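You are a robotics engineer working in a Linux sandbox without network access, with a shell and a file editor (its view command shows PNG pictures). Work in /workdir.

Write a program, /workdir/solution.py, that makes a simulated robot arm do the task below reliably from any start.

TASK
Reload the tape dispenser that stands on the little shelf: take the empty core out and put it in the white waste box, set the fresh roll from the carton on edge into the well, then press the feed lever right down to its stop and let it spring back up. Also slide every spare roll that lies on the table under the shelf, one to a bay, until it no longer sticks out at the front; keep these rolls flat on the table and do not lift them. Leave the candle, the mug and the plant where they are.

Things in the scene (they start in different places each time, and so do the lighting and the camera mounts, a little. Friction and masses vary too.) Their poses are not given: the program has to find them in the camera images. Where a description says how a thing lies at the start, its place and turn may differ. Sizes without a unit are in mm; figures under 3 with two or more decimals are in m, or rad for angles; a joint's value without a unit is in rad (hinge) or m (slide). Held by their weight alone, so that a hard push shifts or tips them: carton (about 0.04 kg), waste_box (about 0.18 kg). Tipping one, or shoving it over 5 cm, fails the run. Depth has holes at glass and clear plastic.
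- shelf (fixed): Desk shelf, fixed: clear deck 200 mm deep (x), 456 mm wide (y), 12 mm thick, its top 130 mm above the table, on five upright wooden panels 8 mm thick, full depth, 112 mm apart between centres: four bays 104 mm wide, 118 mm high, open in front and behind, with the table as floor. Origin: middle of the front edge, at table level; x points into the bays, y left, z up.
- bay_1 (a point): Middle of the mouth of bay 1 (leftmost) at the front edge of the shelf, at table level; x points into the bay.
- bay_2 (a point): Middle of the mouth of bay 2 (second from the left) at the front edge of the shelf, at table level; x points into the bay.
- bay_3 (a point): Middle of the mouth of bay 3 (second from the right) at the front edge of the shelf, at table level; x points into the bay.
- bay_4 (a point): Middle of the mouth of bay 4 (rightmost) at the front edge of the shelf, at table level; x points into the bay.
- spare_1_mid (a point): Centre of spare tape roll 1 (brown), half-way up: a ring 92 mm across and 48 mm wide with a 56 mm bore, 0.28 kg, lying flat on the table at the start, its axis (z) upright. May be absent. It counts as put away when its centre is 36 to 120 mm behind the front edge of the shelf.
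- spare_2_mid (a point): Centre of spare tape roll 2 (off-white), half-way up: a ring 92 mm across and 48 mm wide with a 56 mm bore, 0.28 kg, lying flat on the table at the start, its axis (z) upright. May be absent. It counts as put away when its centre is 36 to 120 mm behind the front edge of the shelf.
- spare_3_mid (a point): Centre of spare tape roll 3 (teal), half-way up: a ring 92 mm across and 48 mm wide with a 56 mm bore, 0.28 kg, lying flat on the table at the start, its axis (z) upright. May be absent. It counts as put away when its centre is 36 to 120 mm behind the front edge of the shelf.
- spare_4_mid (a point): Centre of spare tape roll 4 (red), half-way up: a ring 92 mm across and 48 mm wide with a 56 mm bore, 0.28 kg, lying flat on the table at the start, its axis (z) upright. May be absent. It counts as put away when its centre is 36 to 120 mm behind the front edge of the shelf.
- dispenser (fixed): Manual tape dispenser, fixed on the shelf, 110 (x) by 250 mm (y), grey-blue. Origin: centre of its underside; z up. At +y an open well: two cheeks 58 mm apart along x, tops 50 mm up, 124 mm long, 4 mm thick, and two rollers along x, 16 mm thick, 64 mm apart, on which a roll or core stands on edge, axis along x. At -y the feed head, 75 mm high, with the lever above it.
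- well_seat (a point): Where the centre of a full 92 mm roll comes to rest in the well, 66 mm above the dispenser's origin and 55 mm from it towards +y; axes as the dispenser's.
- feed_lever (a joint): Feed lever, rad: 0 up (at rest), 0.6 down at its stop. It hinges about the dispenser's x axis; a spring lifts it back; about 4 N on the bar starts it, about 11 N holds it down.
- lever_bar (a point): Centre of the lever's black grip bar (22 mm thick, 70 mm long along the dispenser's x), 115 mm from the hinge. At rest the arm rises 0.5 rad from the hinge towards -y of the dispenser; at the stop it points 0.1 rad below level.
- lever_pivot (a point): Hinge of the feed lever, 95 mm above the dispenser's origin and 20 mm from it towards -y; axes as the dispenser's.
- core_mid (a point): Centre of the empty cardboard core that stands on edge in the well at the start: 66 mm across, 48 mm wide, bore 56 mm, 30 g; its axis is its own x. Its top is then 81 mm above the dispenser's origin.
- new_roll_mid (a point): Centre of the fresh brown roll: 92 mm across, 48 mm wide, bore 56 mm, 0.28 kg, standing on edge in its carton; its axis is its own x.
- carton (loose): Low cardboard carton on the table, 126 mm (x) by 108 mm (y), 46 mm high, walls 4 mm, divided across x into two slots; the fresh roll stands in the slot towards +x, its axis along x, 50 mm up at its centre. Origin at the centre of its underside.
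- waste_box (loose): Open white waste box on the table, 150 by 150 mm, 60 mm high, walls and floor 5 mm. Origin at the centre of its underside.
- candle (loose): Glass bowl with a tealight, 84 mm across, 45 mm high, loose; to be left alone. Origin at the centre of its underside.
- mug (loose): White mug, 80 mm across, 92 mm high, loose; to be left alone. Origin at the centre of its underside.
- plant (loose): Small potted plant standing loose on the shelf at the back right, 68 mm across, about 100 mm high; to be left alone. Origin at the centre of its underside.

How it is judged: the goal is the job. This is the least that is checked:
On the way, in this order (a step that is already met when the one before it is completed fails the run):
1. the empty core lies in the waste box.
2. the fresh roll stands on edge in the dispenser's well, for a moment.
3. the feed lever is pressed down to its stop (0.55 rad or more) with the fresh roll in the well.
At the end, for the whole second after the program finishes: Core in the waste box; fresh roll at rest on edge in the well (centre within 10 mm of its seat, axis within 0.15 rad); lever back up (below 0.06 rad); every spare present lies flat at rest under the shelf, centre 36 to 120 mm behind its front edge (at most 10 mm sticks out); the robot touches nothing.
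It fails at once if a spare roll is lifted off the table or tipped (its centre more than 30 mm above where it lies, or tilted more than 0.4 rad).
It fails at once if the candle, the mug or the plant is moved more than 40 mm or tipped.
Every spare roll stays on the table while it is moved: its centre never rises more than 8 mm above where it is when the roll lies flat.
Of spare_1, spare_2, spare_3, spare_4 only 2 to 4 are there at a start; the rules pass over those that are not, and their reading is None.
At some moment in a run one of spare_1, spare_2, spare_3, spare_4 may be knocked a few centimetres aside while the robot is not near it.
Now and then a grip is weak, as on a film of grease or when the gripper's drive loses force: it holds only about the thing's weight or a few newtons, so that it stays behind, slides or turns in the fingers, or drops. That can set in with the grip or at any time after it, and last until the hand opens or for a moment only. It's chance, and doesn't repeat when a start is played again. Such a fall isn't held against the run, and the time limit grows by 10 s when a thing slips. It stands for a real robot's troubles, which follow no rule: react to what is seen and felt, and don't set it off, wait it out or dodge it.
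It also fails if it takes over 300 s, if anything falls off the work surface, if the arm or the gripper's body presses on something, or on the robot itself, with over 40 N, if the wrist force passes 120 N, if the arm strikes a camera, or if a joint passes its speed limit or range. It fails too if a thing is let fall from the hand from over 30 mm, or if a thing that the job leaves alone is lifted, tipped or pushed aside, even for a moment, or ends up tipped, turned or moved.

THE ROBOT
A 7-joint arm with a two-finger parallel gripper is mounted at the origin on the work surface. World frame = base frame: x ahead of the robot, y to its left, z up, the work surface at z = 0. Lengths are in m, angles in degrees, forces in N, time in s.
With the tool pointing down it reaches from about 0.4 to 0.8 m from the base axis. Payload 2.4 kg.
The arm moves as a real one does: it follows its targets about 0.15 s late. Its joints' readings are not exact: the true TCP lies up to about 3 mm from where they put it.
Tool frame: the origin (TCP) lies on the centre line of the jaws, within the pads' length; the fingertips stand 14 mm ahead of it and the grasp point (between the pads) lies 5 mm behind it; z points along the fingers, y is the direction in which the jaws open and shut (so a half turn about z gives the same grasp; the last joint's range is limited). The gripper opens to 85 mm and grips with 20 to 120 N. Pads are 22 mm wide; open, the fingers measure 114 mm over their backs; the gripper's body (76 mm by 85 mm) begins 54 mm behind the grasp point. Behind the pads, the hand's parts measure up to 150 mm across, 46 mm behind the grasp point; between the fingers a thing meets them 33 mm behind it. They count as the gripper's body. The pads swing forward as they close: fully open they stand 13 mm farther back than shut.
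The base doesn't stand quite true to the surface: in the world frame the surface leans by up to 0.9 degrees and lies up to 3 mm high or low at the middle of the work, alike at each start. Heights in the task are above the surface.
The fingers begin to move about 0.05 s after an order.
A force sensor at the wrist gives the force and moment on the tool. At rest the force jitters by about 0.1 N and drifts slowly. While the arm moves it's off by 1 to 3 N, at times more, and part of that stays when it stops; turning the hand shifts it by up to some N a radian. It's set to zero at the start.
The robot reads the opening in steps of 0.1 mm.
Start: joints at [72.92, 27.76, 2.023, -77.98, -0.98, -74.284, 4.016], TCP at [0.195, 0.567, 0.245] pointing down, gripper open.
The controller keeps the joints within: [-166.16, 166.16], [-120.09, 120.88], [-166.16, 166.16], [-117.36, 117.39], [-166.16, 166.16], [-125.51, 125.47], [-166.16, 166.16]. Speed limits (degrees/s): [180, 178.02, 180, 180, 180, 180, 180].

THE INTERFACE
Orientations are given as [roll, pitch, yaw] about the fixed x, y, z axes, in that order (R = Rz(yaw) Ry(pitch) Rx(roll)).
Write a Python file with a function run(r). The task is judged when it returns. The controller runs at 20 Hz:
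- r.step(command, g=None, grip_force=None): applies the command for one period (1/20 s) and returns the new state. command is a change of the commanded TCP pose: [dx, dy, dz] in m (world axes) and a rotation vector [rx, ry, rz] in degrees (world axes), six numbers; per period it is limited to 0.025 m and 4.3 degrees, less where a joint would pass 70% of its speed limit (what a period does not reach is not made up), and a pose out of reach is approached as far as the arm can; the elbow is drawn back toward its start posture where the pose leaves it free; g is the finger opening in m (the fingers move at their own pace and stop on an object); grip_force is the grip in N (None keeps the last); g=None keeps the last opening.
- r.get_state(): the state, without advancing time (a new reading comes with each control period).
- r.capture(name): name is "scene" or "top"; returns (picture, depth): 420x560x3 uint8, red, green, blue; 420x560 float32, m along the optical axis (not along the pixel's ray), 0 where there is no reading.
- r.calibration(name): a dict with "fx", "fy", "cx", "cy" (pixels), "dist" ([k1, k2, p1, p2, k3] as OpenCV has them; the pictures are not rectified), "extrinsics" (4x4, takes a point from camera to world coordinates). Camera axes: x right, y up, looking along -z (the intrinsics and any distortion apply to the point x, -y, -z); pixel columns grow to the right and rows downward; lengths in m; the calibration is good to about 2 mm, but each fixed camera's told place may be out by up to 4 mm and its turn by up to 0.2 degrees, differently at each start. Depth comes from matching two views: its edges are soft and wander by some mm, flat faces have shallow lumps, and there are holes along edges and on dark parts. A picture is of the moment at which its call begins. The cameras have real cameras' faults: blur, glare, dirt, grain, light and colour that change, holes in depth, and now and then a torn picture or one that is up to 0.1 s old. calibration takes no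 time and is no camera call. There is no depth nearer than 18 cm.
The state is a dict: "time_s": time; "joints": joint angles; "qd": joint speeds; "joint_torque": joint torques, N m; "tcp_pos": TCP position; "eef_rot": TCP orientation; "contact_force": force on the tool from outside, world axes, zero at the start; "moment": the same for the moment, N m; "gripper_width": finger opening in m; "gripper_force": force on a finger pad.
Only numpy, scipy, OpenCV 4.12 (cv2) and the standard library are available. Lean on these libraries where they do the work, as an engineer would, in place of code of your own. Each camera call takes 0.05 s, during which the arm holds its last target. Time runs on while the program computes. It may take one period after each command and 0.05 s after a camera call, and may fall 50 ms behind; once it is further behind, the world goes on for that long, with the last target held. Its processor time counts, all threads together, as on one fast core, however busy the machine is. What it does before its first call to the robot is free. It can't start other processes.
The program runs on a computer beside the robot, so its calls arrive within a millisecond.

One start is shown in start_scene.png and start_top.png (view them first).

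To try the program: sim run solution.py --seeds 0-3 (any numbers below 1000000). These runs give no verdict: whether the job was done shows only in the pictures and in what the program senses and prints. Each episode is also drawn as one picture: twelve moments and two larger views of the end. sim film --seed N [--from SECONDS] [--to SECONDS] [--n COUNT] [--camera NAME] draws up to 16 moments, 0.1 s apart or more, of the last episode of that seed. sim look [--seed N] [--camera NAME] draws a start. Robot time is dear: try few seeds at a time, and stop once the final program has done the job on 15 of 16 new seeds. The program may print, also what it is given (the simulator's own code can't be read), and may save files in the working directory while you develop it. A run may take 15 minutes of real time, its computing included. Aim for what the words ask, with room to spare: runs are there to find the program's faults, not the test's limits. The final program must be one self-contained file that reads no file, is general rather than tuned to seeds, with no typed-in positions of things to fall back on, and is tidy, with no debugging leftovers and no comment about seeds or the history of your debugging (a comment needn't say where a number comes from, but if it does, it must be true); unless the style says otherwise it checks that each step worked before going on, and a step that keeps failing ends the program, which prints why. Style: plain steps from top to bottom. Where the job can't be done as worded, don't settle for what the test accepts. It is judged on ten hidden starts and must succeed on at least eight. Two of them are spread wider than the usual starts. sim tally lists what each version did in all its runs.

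View /workdir/start_scene.png

View /workdir/start_top.png

```bash
cd /workdir; ls -la; sim --help; sim run --help; sim look --help; nproc; python3 -c "import matplotlib; print(matplotlib.__version__)"
```

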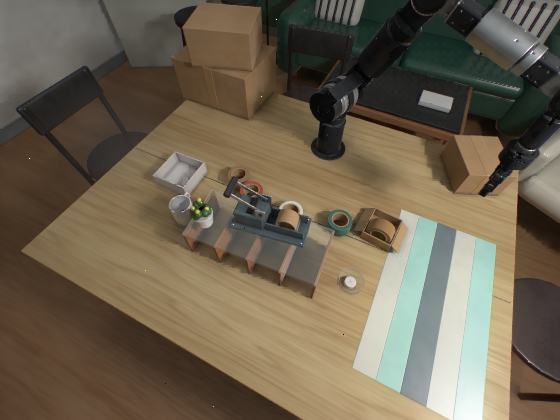

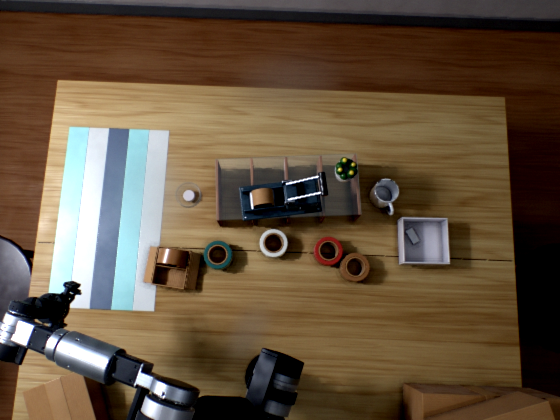

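```text
total 556
drwxr-xr-x  3 agent agent   4096 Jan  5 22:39 .
drwxr-xr-x 23 root  root    4096 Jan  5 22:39 ..
drwxr-xr-x  2 agent agent   4096 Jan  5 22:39 pics
-rw-r--r--  1 agent agent 274966 Jan  1  1970 start_scene.png
-rw-r--r--  1 agent agent 278248 Jan  1  1970 start_top.png
usage: sim [-h] {run,look,film,tally} ...

positional arguments:
  {run,look,film,tally}

options:
  -h, --help            show this help message and exit
usage: sim run [-h] [--seeds SEEDS] [--film] program

positional arguments:
  program

options:
  -h, --help     show this help message and exit
  --seeds SEEDS
  --film
usage: sim look [-h] [--seed SEED] [--camera CAMERA]

options:
  -h, --help       show this help message and exit
  --seed SEED
  --camera CAMERA
4
Traceback (most recent call last):
  File "<string>", line 1, in <module>
    import matplotlib; print(matplotlib.__version__)
    ^^^^^^^^^^^^^^^^^
ModuleNotFoundError: No module named 'matplotlib'
```

```bash
cd /workdir; mkdir -p data; cat > grab.py <<'E'
import numpy as np, pickle, os, time
def run(r):
    d={'state':r.get_state()}
    for n in ('top','scene'):
        d[n]=[r.capture(n) for _ in range(5)]
        d[n+'_cal']=r.calibration(n)
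    k=int(abs(d['top_cal']['extrinsics'][0][3])*1e7)
    pickle.dump(d,open('data/g%d.pkl'%k,'wb'))
    print(k,d['state'],d['top_cal'],d['scene_cal'])
E
time sim run grab.py --seeds 0-1; ls data pics; sim tally
```

```text
seed 0: ran (1.8 s)
  peaks (forces smoothed over 0.04 s; joint_speed as a share of its limit): {'wrist_N': 0.03, 'joint_speed': 0.0}
  printed:
    1985230 {'time_s': 0.0, 'joints': array([ 72.92112786,  27.81765251,   2.02672471, -78.0290674 ,
            -0.97456045, -74.28476915,   4.01662153]), 'qd': array([-0.1559359 , -0.06256788, -0.13745993,  0.04086805,  0.08191049,
            0.18241066,  0.02539834]), 'joint_torque': array([-2.65873411e-01, -3.46749771e+01, -1.55380359e+00,  1.43095898e+01,
           -6.30459995e-01,  3.01003990e-02,  3.46581038e-02]), 'tcp_pos': array([0.19524943, 0.56691658, 0.24431054]), 'eef_rot': array([-1.79999932e+02,  1.14763042e-01,  7.09979645e+01]), 'contact_force': array([0., 0., 0.]), 'moment': array([-0.0042465 , -0.00274679, -0.00638741]), 'gripper_force': 0.0, 'gripper_width': 0.085396} {'fx': 530.25, 'fy': 529.6550000000001, 'cx': 272.19666666666666, 'cy': 195.09166666666667, 'dist': array([0., 0., 0., 0., 0.]), 'extrinsics': array([[-0.01808845,  0.97746782, -0.21030805,  0.19852305],
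           [-0.99979978, -0.01588303,  0.01217109,  0.01316908],
           [ 0.00855652,  0.2104861 ,  0.9775594 ,  1.77085872],
           [ 0.        ,  0.        ,  0.        ,  1.        ]])} {'fx': 287.7, 'fy': 287.7, 'cx': 279.5, 'cy': 209.5, 'dist': array([-0.0076,  0.0103,  0.    ,  0.    ,  0.    ]), 'extrinsics': array([[-4.46457811e-01, -7.64033630e-01,  4.65755337e-01,
             9.60976988e-01],
           [ 8.94804573e-01, -3.80950497e-01,  2.32812146e-01,
             2.24445939e-01],
           [-4.46581368e-04,  5.20700807e-01,  8.53739111e-01,
             9.62618670e-01],
           [ 0.00000000e+00,  0.00000000e+00,  0.00000000e+00,
             1.00000000e+00]])}
seed 1: ran (1.8 s)
  peaks (forces smoothed over 0.04 s; joint_speed as a share of its limit): {'wrist_N': 0.03, 'joint_speed': 0.0}
  printed:
    1836672 {'time_s': 0.0, 'joints': array([ 72.92125428,  27.81776837,   2.02654841, -78.02919323,
            -0.97452474, -74.28443477,   4.01637166]), 'qd': array([-0.13233086, -0.00261952,  0.1705137 ,  0.18051433,  0.10217322,
            0.05988206,  0.07164492]), 'joint_torque': array([-2.60826360e-01, -3.46374223e+01, -1.53574961e+00,  1.43542947e+01,
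           -5.97006610e-01,  4.45240932e-02,  3.40700958e-02]), 'tcp_pos': array([0.1952497 , 0.56691709, 0.24430858]), 'eef_rot': array([-1.79999968e+02,  1.14670439e-01,  7.09981770e+01]), 'contact_force': array([0., 0., 0.]), 'moment': array([ 0.00630316, -0.01442133,  0.0042667 ]), 'gripper_force': 0.0, 'gripper_width': 0.085396} {'fx': 530.25, 'fy': 529.6550000000001, 'cx': 272.19666666666666, 'cy': 195.09166666666667, 'dist': array([0., 0., 0., 0., 0.]), 'extrinsics': array([[-0.03369996,  0.97597775, -0.21524808,  0.18366727],
           [-0.99942922, -0.03240115,  0.00956067,  0.02322576],
           [ 0.00235671,  0.21544742,  0.9765126 ,  1.79351779],
           [ 0.        ,  0.        ,  0.        ,  1.        ]])} {'fx': 287.7, 'fy': 287.7, 'cx': 279.5, 'cy': 209.5, 'dist': array([-0.0076,  0.0103,  0.    ,  0.    ,  0.    ]), 'extrinsics': array([[-0.38761844, -0.78382042,  0.48515718,  0.96262167],
           [ 0.92181838, -0.32863062,  0.20555486,  0.20206433],
           [-0.00168059,  0.52690366,  0.84992335,  0.92637979],
           [ 0.        ,  0.        ,  0.        ,  1.        ]])}
2 run
data:
g1836672.pkl
g1985230.pkl

pics:
version 1, grab.py: 2 runs, on seeds 0-1; peak wrist force 0 N, highest fall 0 mm, largest shift of a thing to be left alone 0 mm
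The program as it stands hasn't run.

real	0m8.010s
user	0m0.028s
sys	0m0.012s
```

```bash
cd /workdir; sim run grab.py --seeds 2-9 | grep -A2 ^seed | cut -c1-60; for s in 1 2 3 4 5 6; do sim look --seed $s --camera top; done; ls -tr data pics; python3 -c "import cv2,scipy;print(cv2.__version__)"
```

```text
seed 2: ran (1.8 s)
  peaks (forces smoothed over 0.04 s; joint_speed as a share
  printed:
--
seed 3: ran (1.8 s)
  peaks (forces smoothed over 0.04 s; joint_speed as a share
  printed:
--
seed 4: ran (1.8 s)
  peaks (forces smoothed over 0.04 s; joint_speed as a share
  printed:
--
seed 5: ran (1.8 s)
  peaks (forces smoothed over 0.04 s; joint_speed as a share
  printed:
--
seed 6: ran (1.8 s)
  peaks (forces smoothed over 0.04 s; joint_speed as a share
  printed:
--
seed 7: ran (1.8 s)
  peaks (forces smoothed over 0.04 s; joint_speed as a share
  printed:
--
seed 8: ran (1.8 s)
  peaks (forces smoothed over 0.04 s; joint_speed as a share
  printed:
--
seed 9: ran (1.8 s)
  peaks (forces smoothed over 0.04 s; joint_speed as a share
  printed:
picture: /workdir/pics/look_1.png
picture: /workdir/pics/look_2.png
picture: /workdir/pics/look_3.png
picture: /workdir/pics/look_4.png
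picture: /workdir/pics/look_5.png
picture: /workdir/pics/look_6.png
data:
g1985230.pkl
g1836672.pkl
g1933663.pkl
g2066394.pkl
g1925138.pkl
g1843469.pkl
g1917572.pkl
g2205726.pkl
g2145792.pkl
g1808380.pkl

pics:
look_1.png
look_2.png
look_3.png
look_4.png
look_5.png
look_6.png
4.12.0
```

```bash
cd /workdir; i=0; for f in $(ls -tr data/g*.pkl); do mv $f data/s$i.pkl; i=$((i+1)); done
cat > v.py <<'E'
import pickle,numpy as np,cv2
ims=[];im2=[]
for s in range(10):
    d=pickle.load(open(f'data/s{s}.pkl','rb'))
    ims.append(cv2.resize(d['top'][0][0][120:330,110:490,::-1],None,fx=2,fy=2,interpolation=cv2.INTER_CUBIC))
    im2.append(cv2.resize(d['scene'][0][0][120:330,90:470,::-1],None,fx=2,fy=2,interpolation=cv2.INTER_CUBIC))
cv2.imwrite('a.png',np.vstack([np.hstack(ims[i:i+2]) for i in range(0,10,2)]))
cv2.imwrite('b.png',np.vstack([np.hstack(im2[i:i+2]) for i in range(0,10,2)]))
E
python3 v.py
```

View /workdir/a.png

View /workdir/b.png

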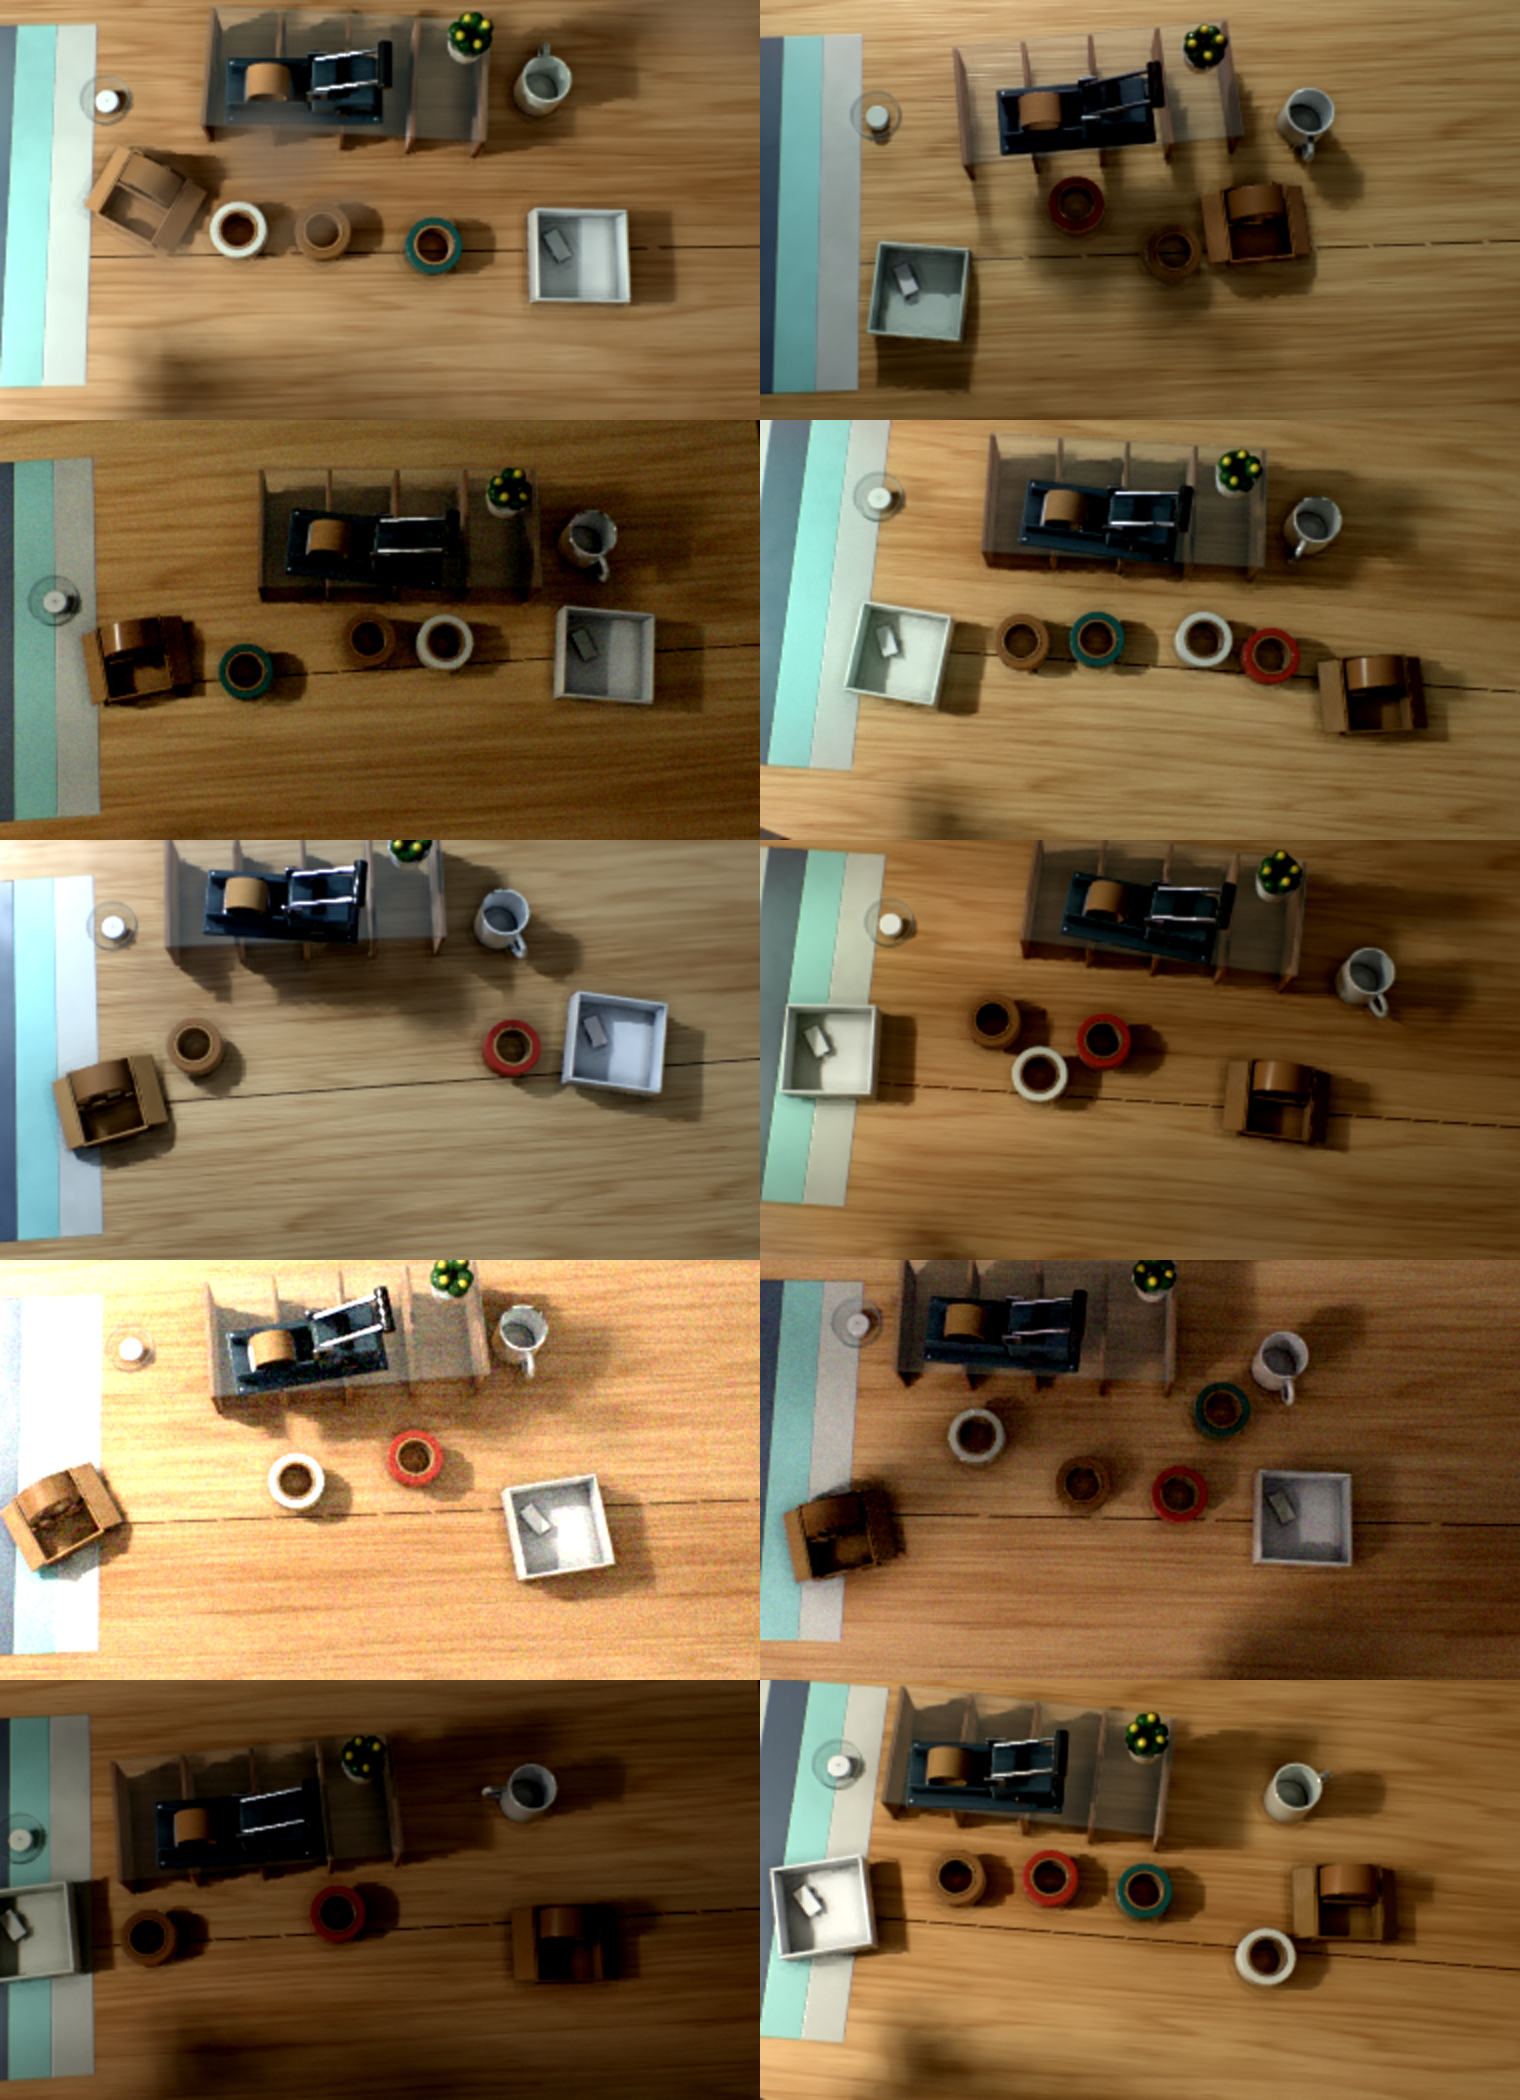

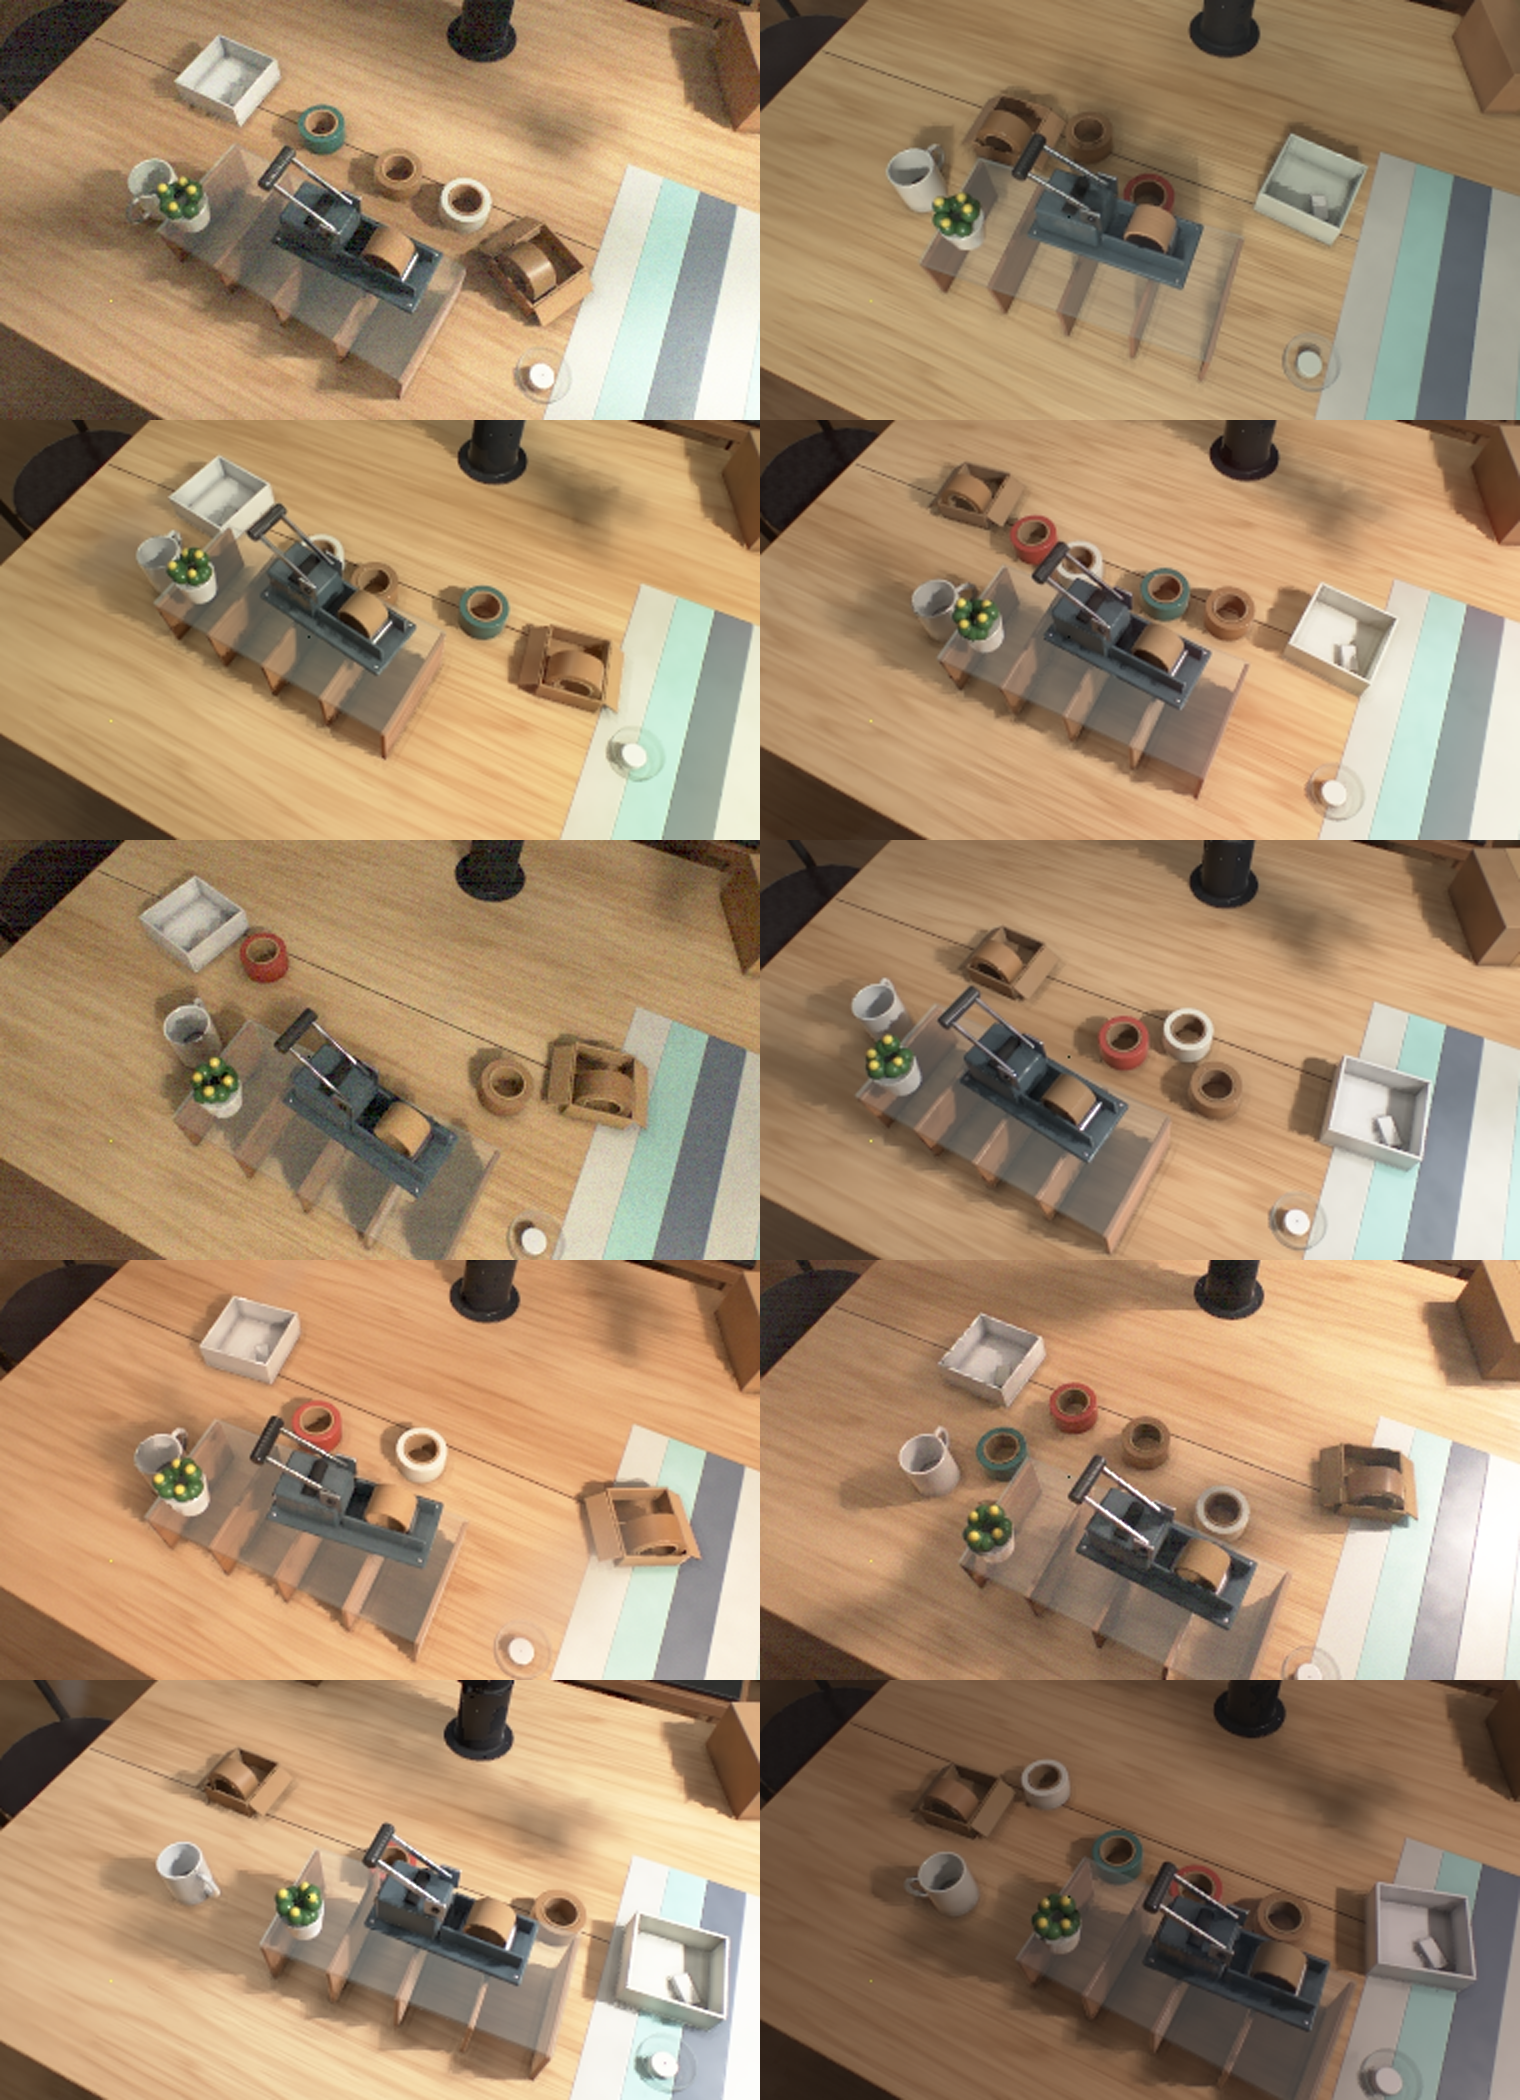

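```bash
cd /workdir; cat > c.py <<'E'
import pickle,numpy as np,cv2
def cloud(dep,cal):
    v,u=np.mgrid[:420,:560]
    K=np.array([[cal['fx'],0,cal['cx']],[0,cal['fy'],cal['cy']],[0,0,1]])
    n=cv2.undistortPoints(np.stack([u,v],-1).reshape(-1,1,2).astype(np.float32),K,np.array(cal['dist'])).reshape(420,560,2)
    p=np.stack([n[...,0]*dep,-n[...,1]*dep,-dep],-1)
    E=cal['extrinsics'];return p@E[:3,:3].T+E[:3,3]
def load(s): return pickle.load(open(f'data/s{s}.pkl','rb'))
E
cat > v.py <<'E'
from c import *
import warnings;warnings.simplefilter('ignore')
rows=[]
for s in range(10):
    d=load(s);row=[]
    for n,sl in(('top',np.s_[110:320,110:490]),('scene',np.s_[120:330,90:470])):
        D=np.array([x[1] for x in d[n]]);D[D==0]=np.nan
        m=np.nanmedian(D,0);P=cloud(m,d[n+'_cal'])
        k=(abs(P[...,2])<.025)&(P[...,0]>.2)&(P[...,0]<.85)&(abs(P[...,1])<.5)
        Q=P[k];A=np.c_[Q[:,0]-.55,Q[:,1],np.ones(len(Q))];c=np.linalg.lstsq(A,Q[:,2],rcond=None)[0]
        print(s,n,c.round(4),np.std(Q[:,2]-A@c).round(4),np.nanmedian(np.nanstd(D,0)[k]).round(4))
        z=P[...,2]-c[0]*(P[...,0]-.55)-c[1]*P[...,1]-c[2]
        im=cv2.applyColorMap(np.clip(np.nan_to_num(z+.02)/.3*255,0,255).astype(np.uint8),cv2.COLORMAP_TURBO);im[np.isnan(z)]=0
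        row.append(cv2.resize(im[sl],None,fx=2.5,fy=2.5,interpolation=cv2.INTER_NEAREST))
    rows.append(np.hstack(row))
cv2.imwrite('a.png',np.vstack([rows[i] for i in (0,6,8)]))
E
python3 v.py
```

View /workdir/a.png

```text
0 top [-0.0082 -0.0098  0.0084] 0.0044 0.0042
0 scene [-0.012  -0.0081  0.0055] 0.0035 0.0023
1 top [-0.009  -0.0045  0.0121] 0.0041 0.0043
1 scene [-0.0098 -0.008   0.0035] 0.0035 0.0021
2 top [-0.0064 -0.0096  0.0081] 0.0045 0.0043
2 scene [-0.0095 -0.0065  0.0027] 0.0036 0.0022
3 top [-0.0087 -0.0111  0.006 ] 0.0048 0.0043
3 scene [-0.0088 -0.0105  0.0055] 0.0035 0.0022
4 top [-0.0073 -0.009   0.0086] 0.0043 0.0043
4 scene [-0.0099 -0.0109  0.0073] 0.003 0.0023
5 top [-0.0096 -0.0083  0.0038] 0.005 0.0044
5 scene [-0.0106 -0.0077  0.005 ] 0.0038 0.0023
6 top [-0.0057 -0.0113  0.0062] 0.0046 0.0043
6 scene [-0.0074 -0.0072  0.0064] 0.0031 0.0022
7 top [-0.0088 -0.0119  0.0088] 0.0045 0.0042
7 scene [-0.0068 -0.0105  0.0079] 0.0032 0.0023
8 top [-0.01   -0.0091  0.0085] 0.0043 0.0043
8 scene [-0.0087 -0.0115  0.0024] 0.0034 0.0021
9 top [-0.0061 -0.0102  0.008 ] 0.0047 0.0042
9 scene [-0.0109 -0.0081  0.0053] 0.0036 0.0022
```

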